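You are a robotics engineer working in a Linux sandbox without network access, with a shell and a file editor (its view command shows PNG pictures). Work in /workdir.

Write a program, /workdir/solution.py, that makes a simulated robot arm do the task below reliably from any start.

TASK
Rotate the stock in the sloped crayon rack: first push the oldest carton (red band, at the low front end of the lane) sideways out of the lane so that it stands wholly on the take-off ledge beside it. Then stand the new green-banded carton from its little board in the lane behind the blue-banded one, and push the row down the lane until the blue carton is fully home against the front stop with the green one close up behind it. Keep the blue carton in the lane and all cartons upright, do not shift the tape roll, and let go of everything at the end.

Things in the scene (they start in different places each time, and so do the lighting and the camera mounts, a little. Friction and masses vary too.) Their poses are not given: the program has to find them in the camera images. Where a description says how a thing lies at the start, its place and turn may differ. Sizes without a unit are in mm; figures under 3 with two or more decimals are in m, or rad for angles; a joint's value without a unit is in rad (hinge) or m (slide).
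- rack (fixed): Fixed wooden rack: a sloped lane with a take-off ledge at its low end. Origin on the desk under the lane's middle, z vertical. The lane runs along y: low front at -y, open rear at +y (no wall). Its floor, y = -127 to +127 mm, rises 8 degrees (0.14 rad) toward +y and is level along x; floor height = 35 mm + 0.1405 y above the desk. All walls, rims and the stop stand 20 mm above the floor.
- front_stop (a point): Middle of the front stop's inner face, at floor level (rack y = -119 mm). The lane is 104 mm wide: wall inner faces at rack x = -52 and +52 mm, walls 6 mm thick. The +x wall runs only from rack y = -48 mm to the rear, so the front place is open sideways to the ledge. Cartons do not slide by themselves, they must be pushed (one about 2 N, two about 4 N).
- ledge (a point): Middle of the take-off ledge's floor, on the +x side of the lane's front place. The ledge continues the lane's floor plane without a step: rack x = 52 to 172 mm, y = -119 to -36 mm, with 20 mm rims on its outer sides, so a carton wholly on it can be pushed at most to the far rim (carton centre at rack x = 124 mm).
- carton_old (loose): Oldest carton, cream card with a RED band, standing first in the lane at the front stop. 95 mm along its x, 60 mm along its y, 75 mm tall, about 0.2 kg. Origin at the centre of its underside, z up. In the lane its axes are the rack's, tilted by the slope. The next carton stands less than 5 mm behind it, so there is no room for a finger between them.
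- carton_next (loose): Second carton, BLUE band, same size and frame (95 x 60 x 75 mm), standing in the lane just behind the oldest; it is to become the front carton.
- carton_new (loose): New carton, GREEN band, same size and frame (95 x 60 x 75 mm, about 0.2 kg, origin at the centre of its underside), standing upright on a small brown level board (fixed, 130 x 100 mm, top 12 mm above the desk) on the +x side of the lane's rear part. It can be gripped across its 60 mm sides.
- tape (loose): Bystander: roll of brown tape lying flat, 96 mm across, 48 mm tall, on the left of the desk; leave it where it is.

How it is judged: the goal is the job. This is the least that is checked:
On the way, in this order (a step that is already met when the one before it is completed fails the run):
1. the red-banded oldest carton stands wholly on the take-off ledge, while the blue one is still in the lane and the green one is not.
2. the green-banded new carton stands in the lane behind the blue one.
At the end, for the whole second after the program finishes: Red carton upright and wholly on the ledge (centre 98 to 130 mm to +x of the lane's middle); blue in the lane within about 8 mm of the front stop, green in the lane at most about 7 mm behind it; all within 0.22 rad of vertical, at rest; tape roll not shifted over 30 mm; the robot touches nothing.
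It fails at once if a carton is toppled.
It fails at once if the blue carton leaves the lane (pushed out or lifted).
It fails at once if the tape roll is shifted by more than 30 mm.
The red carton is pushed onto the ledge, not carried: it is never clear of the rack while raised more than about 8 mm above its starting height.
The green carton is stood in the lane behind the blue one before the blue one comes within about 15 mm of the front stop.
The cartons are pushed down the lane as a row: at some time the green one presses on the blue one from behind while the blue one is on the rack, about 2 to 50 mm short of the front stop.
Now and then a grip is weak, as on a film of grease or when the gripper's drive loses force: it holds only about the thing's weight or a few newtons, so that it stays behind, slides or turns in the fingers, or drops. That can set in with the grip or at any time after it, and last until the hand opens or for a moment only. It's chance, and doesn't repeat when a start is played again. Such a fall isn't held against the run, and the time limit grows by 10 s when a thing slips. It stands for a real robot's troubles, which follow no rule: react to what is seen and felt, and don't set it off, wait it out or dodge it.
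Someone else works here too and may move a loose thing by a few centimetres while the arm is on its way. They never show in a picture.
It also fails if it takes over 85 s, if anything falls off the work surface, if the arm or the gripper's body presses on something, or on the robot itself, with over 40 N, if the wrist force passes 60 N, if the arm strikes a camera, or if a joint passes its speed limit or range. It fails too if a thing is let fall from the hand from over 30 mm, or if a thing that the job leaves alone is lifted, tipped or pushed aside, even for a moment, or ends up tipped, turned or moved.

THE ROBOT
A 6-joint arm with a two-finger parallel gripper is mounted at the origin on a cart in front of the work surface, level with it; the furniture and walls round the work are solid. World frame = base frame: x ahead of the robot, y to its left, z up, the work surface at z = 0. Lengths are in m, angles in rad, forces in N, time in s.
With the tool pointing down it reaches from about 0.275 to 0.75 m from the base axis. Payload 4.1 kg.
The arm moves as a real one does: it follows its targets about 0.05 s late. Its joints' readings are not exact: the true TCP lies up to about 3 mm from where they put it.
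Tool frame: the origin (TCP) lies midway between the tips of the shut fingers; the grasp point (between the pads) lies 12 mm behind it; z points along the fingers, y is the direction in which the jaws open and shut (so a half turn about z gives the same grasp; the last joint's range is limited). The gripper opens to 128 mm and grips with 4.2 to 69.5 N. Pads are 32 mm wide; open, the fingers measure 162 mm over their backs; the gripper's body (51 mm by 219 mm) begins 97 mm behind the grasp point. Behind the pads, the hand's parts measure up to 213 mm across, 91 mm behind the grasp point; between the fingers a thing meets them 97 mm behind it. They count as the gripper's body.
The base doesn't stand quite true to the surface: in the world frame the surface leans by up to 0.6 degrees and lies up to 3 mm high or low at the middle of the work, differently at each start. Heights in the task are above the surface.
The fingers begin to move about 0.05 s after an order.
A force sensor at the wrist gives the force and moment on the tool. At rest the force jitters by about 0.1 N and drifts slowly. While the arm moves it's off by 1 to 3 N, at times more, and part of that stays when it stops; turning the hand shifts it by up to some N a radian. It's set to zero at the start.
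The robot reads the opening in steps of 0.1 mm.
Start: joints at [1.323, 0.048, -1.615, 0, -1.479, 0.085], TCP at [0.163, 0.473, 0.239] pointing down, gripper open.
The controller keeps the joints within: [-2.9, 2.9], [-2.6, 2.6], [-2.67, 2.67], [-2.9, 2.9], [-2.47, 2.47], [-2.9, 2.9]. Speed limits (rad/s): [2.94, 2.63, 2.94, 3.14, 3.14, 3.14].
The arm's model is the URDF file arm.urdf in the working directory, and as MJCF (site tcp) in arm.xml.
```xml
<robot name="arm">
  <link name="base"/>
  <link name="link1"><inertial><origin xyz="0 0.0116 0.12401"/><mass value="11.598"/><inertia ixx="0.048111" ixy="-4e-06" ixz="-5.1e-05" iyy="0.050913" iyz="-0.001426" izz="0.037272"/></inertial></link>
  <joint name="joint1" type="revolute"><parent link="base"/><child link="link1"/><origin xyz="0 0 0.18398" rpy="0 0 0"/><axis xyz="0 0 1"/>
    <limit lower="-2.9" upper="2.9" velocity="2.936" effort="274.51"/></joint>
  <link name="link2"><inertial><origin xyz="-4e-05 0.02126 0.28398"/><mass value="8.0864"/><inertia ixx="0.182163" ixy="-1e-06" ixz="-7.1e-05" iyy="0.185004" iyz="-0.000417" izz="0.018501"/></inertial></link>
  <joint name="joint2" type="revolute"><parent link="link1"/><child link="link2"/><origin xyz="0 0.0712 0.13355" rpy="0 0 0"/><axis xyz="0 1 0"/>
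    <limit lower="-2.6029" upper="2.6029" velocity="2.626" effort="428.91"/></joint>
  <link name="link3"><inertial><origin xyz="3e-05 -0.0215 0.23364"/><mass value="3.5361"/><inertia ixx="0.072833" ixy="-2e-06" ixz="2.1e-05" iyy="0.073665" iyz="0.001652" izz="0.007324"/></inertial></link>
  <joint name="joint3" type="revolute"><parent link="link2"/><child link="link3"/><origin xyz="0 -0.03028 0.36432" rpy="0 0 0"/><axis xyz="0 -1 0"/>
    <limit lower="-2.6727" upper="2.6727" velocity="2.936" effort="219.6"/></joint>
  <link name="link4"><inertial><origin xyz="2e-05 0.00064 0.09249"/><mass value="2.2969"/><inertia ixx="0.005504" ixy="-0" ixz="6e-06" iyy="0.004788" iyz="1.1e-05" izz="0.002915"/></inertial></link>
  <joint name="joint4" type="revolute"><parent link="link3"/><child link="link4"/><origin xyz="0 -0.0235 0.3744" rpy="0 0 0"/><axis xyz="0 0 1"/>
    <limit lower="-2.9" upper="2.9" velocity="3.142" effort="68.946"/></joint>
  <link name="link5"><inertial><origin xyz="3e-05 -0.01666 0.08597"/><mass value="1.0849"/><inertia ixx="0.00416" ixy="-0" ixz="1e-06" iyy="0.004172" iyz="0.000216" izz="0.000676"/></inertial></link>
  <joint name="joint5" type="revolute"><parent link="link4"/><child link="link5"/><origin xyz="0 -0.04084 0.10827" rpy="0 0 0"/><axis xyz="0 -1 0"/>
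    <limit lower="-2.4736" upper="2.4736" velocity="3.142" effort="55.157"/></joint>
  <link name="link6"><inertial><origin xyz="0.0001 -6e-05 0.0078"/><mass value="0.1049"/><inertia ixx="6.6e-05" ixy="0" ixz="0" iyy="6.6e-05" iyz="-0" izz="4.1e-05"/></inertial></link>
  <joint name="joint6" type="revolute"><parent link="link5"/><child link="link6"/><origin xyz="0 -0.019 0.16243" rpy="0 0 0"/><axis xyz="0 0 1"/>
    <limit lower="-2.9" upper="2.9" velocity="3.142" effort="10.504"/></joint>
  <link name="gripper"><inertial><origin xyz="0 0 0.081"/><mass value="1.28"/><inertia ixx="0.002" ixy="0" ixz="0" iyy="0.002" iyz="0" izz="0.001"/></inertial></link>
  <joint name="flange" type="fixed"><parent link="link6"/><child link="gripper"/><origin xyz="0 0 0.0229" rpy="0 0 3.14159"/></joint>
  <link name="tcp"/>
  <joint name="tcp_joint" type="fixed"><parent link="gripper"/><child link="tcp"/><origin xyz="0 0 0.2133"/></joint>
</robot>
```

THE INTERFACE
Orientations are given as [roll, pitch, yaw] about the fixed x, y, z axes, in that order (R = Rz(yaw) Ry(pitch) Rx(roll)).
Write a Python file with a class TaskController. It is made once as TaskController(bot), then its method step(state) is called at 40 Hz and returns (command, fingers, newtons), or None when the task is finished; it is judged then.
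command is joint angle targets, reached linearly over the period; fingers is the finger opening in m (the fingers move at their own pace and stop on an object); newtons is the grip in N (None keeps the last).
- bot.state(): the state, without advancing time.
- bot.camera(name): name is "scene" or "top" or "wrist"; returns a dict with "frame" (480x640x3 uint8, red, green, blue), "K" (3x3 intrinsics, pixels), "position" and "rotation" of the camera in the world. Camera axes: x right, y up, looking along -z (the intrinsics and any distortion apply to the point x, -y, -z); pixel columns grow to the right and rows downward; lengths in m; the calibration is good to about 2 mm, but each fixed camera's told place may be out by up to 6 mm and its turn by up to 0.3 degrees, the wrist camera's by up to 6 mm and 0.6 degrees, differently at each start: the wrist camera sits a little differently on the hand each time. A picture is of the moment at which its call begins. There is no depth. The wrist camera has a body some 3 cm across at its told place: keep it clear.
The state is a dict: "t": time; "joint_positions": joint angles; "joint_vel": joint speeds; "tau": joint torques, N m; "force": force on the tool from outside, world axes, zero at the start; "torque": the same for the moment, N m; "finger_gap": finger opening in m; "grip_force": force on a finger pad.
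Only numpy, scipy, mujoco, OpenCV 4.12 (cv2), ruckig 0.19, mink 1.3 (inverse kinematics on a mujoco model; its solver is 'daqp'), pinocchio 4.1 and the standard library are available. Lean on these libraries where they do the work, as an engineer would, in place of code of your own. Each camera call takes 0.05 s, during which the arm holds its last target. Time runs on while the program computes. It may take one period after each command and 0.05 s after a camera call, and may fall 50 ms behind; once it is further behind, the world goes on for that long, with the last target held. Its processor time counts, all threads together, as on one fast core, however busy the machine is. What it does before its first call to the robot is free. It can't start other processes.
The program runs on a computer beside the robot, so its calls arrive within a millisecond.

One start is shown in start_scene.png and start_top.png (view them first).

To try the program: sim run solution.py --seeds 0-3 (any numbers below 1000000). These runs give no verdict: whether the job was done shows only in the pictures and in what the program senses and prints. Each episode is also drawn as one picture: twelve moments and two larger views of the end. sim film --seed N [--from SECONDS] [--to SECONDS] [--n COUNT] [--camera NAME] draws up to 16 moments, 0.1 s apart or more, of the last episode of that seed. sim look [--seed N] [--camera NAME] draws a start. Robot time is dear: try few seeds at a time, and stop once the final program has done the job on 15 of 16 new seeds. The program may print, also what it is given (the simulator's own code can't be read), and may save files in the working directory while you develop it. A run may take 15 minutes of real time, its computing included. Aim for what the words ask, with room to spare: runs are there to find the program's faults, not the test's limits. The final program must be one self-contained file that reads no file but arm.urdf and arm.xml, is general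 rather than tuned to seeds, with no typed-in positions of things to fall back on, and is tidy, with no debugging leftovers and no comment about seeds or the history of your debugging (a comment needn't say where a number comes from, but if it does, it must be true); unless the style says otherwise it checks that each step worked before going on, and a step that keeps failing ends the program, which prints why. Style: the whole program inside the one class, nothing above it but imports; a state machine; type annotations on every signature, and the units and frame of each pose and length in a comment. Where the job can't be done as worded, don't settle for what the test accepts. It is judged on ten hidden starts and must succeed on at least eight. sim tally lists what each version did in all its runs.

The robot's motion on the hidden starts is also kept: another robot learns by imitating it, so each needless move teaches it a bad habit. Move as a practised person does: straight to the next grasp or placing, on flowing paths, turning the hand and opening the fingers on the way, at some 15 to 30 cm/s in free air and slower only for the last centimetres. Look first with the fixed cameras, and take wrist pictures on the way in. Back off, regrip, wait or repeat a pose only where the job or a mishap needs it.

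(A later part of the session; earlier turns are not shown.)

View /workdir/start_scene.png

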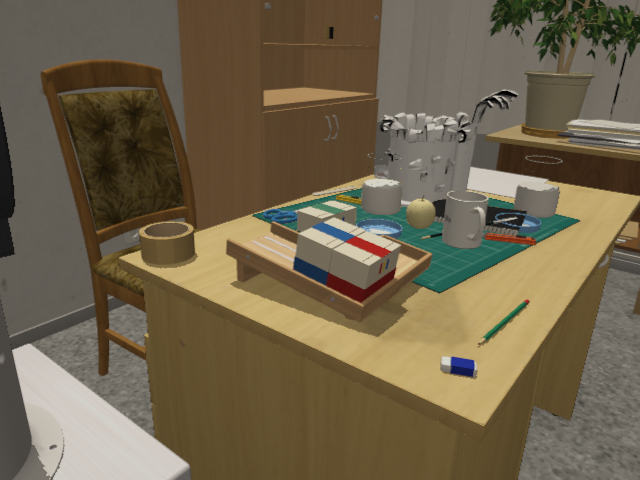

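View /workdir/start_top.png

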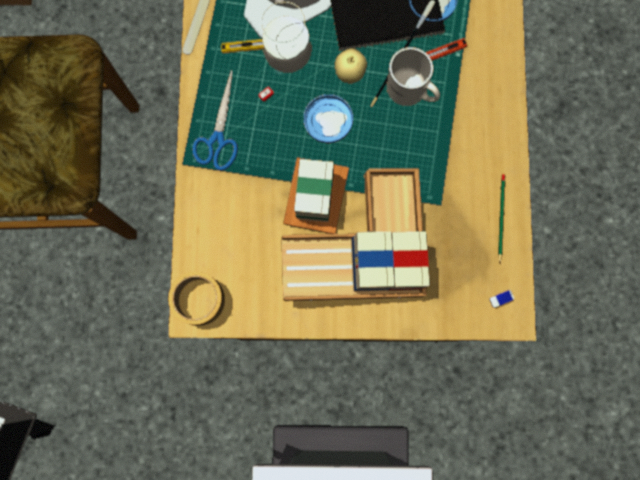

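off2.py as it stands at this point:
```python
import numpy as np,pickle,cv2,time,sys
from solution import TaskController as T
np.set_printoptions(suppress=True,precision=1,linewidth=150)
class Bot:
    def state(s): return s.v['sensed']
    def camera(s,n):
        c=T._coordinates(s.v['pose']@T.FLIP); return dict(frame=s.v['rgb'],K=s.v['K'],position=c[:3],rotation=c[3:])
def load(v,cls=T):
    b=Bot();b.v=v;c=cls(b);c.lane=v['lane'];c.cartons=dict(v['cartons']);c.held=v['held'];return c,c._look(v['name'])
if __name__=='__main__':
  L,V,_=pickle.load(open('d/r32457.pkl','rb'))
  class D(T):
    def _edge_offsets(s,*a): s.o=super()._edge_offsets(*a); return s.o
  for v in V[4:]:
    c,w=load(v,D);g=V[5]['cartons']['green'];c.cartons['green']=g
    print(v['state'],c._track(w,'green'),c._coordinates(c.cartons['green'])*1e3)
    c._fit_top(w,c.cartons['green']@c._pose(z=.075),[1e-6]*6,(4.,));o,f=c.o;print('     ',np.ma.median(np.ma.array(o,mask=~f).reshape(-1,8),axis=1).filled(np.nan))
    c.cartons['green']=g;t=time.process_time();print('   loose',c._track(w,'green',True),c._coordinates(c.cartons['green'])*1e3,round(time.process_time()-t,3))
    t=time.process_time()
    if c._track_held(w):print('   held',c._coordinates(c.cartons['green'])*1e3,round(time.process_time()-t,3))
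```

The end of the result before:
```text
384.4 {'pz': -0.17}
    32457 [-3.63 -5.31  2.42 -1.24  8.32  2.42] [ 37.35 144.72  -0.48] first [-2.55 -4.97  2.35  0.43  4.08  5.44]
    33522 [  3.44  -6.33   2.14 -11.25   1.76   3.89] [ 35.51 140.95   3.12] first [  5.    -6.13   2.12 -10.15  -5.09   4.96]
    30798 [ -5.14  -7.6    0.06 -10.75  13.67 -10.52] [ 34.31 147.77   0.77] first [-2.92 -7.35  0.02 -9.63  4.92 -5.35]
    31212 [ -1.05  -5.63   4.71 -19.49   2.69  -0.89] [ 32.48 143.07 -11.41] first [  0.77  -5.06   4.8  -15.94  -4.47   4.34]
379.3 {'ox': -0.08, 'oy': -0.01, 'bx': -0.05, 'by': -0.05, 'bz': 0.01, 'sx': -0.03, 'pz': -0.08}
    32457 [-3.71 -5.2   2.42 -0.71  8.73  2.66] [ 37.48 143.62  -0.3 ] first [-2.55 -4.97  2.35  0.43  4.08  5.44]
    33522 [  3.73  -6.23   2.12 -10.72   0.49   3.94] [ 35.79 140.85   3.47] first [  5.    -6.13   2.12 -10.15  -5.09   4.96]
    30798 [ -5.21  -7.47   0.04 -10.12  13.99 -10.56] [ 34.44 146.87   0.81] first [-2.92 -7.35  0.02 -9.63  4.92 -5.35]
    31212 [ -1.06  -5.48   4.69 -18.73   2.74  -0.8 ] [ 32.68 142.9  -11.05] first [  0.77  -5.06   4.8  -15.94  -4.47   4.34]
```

```bash
cd /workdir; cat > rail.py <<'E'
from off2 import *
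Vs=[pickle.load(open(f'd/r{f}.pkl','rb'))[1][1] for f in sys.argv[1:]]
class D(T):
    def _fit_edges(s,*a,**k): r=super()._fit_edges(*a,**k); s.sh=r[0]; return r
for z in np.arange(.124,.134,.001):
    T.RAIL_Z=z;o=[]
    for v in Vs:
        c,w=load(v,D);c._calibrate_wrist(w);o+=[c._coordinates(c.mount_fix)[[1,3]]*1e3,round(c.sh,2)]
    print(round(z,4),*o)
cv2.imwrite('m.png',cv2.resize(np.vstack([v['rgb'][395:470,:,::-1] for v in Vs]),None,fx=2.5,fy=2.5,interpolation=cv2.INTER_CUBIC))
E
python3 rail.py 32457 33522 30798 31212
```

View /workdir/m.png

```text
0.124 [-3.9  5.7] 1.0 [-2.8  6.2] 1.0 [-4.7  3.4] 0.99 [-0.5  6.9] 1.0
0.125 [-2.7 11.8] 1.0 [-1.6 12.2] 1.0 [-3.4  9.7] 0.98 [-1.9  0.1] 0.88
0.126 [-5.1 -0. ] 0.88 [-0.5 18. ] 1.0 [-2.2 15.6] 0.97 [-1.9  0.1] 0.88
0.127 [-5.1 -0. ] 0.88 [ 0.7 23.7] 1.0 [-5.5 -0.4] 0.88 [-1.9  0.1] 0.88
0.128 [-10.6 -27.6] 0.95 [-2.8  6.5] 0.88 [-5.5 -0.4] 0.88 [-1.9  0.1] 0.88
0.129 [ -9.2 -20.3] 0.96 [-2.8  6.5] 0.88 [-5.5 -0.4] 0.88 [-1.9  0.1] 0.88
0.13 [ -7.7 -13.1] 0.98 [-2.8  6.5] 0.88 [-10.2 -23.7] 0.97 [ -7.7 -29.4] 0.95
0.131 [-6.2 -5.8] 0.96 [ -7.5 -17. ] 0.97 [ -8.8 -16.6] 1.0 [ -6.4 -22.9] 0.98
0.132 [-5.   0.4] 0.95 [ -6.1 -10.2] 1.0 [-7.4 -9.6] 1.0 [ -5.1 -15.9] 0.99
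0.133 [-3.7  6.7] 0.97 [-4.8 -3.5] 1.0 [-6.  -2.9] 0.99 [-3.7 -9.3] 1.0
0.134 [-5.1 -0. ] 0.88 [-3.5  3. ] 1.0 [-4.7  3.5] 0.97 [-2.4 -2.8] 1.0
```

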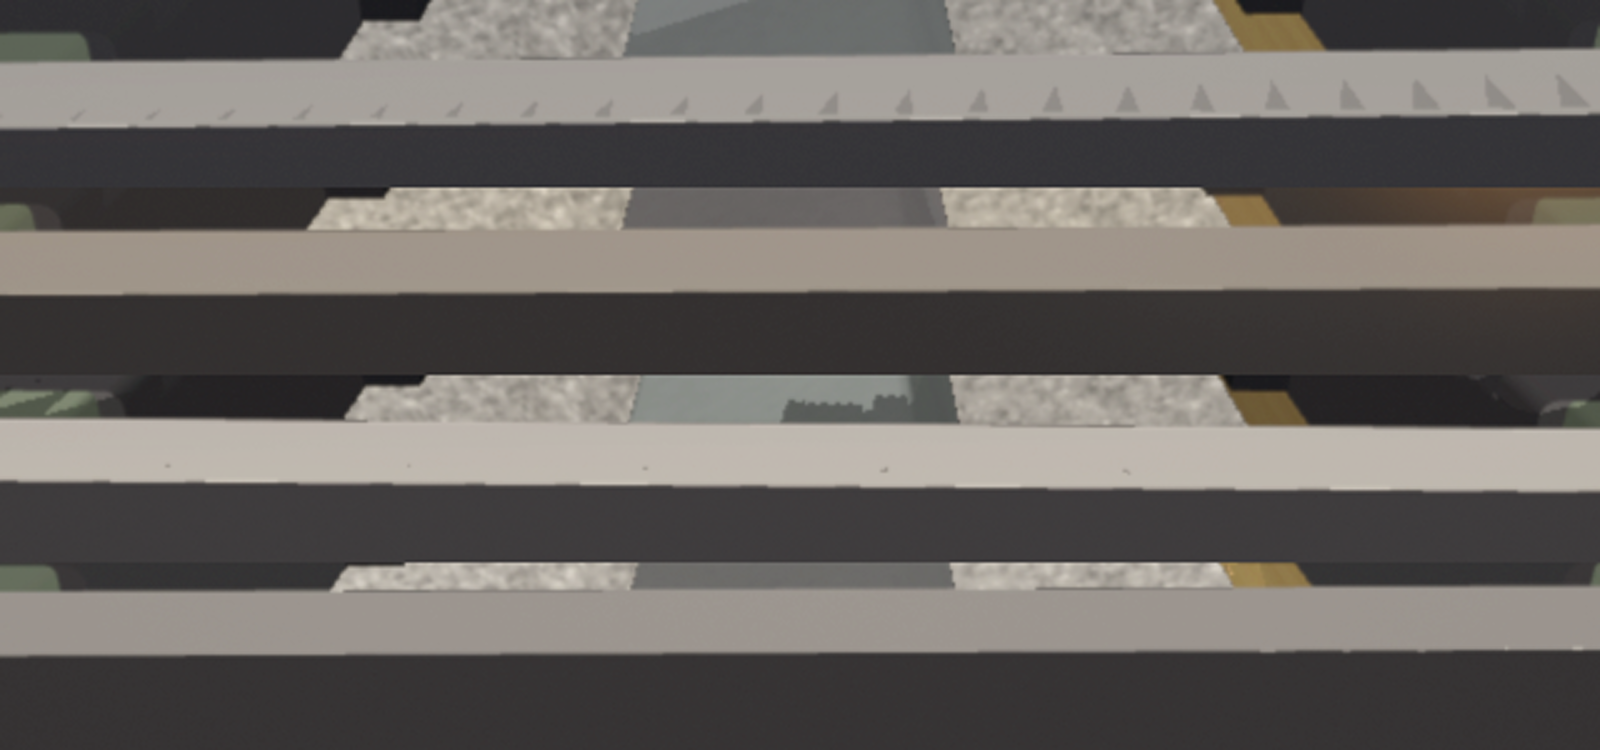

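```bash
cd /workdir; cat > rail.py <<'E'
from off2 import *
np.set_printoptions(precision=2)
Vs=[pickle.load(open(f'd/r{f}.pkl','rb'))[1][1] for f in sys.argv[1:]]
class D(T):
    def _fit_edges(s,v,e,*a,**k): r=super()._fit_edges(v,e,*a,**k); s.sh=r[0];s.px=s._project(v,s._apply(r[1],s._edge_points(e,8)[0]))[-16:]; return r
    def _edge_offsets(s,*a): s.o=super()._edge_offsets(*a); return s.o
for z in (.124,.133):
    T.RAIL_Z=z
    for v in Vs:
        c,w=load(v,D);c._calibrate_wrist(w);print(z,c._coordinates(c.mount_fix)*1e3,c.px[[0,8,15]].ravel(),'\n    ',np.median(c.o[0].reshape(-1,8),axis=1))
E
python3 rail.py 32457 33522 30798 31212
```

```text
0.124 [-3.91 -3.93  2.15  5.73 10.09  4.94] [553.11 441.09 306.02 443.36 131.27 444.97] 
     [-0.12 -0.28  0.02 -0.07  0.07  0.17  0.02 -0.16  0.09 -0.05 -0.11  0.27  0.2   0.28  0.1  -0.01]
0.124 [ 3.07 -2.85  1.38  6.21  3.32  3.94] [519.95 435.28 274.2  436.46 101.65 437.29] 
     [-0.06  0.22 -0.14  0.09 -0.02  0.05  0.13  0.1   0.08 -0.07 -0.09 -0.02 -0.01  0.03 -0.01  0.04]
0.124 [-1.02 -4.7  -0.58  3.42 -3.42 -4.24] [536.35 440.63 296.03 439.05 128.46 437.94] 
     [-0.03  0.28  0.03 -0.28 -0.06  0.58  0.26  0.28 -0.23 -0.01 -0.27  0.12  0.23  0.09 -0.   -0.08]
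0.124 [-0.8  -0.53  3.81  6.95  2.35  3.57] [545.89 429.82 292.51 430.82 114.77 431.52] 
     [-0.21 -0.04 -0.01  0.   -0.02  0.28  0.11 -0.08  0.01  0.06 -0.27  0.02  0.2   0.01  0.01  0.01]
0.133 [-2.11 -3.7   2.07  6.68  2.09  5.59] [575.5  478.24 297.5  479.91 102.49 481.09] 
     [-0.03 -0.1   0.28  0.32  0.03 -0.31  0.03 -0.2   0.01 -0.25 -0.36  0.3   0.81  0.19 -0.51  0.55]
0.133 [ 4.7  -4.8   1.82 -3.54 -3.85  4.71] [538.4  479.1  262.38 479.55  70.13 479.86] 
     [ 0.1   0.33 -0.01  0.26 -0.15 -0.55  0.1   0.29  0.2  -0.27 -0.24  0.05  0.    0.03 -0.3   0.22]
0.133 [-2.86 -5.99 -0.27 -2.92  4.66 -5.38] [565.95 480.22 298.62 479.34 110.59 478.72] 
     [-0.02  0.32 -0.25 -0.39  0.    0.87 -0.09  0.39 -0.    0.12 -0.08 -0.03 -0.33  0.06  0.45 -0.47]
0.133 [ 0.57 -3.74  4.52 -9.29 -3.66  4.21] [569.14 479.19 283.33 479.53  84.24 479.77] 
     [ 0.14  0.25  0.08  0.14 -0.02 -0.48 -0.02  0.07  0.17 -0.16 -0.42  0.01  0.03 -0.   -0.13  0.17]
```

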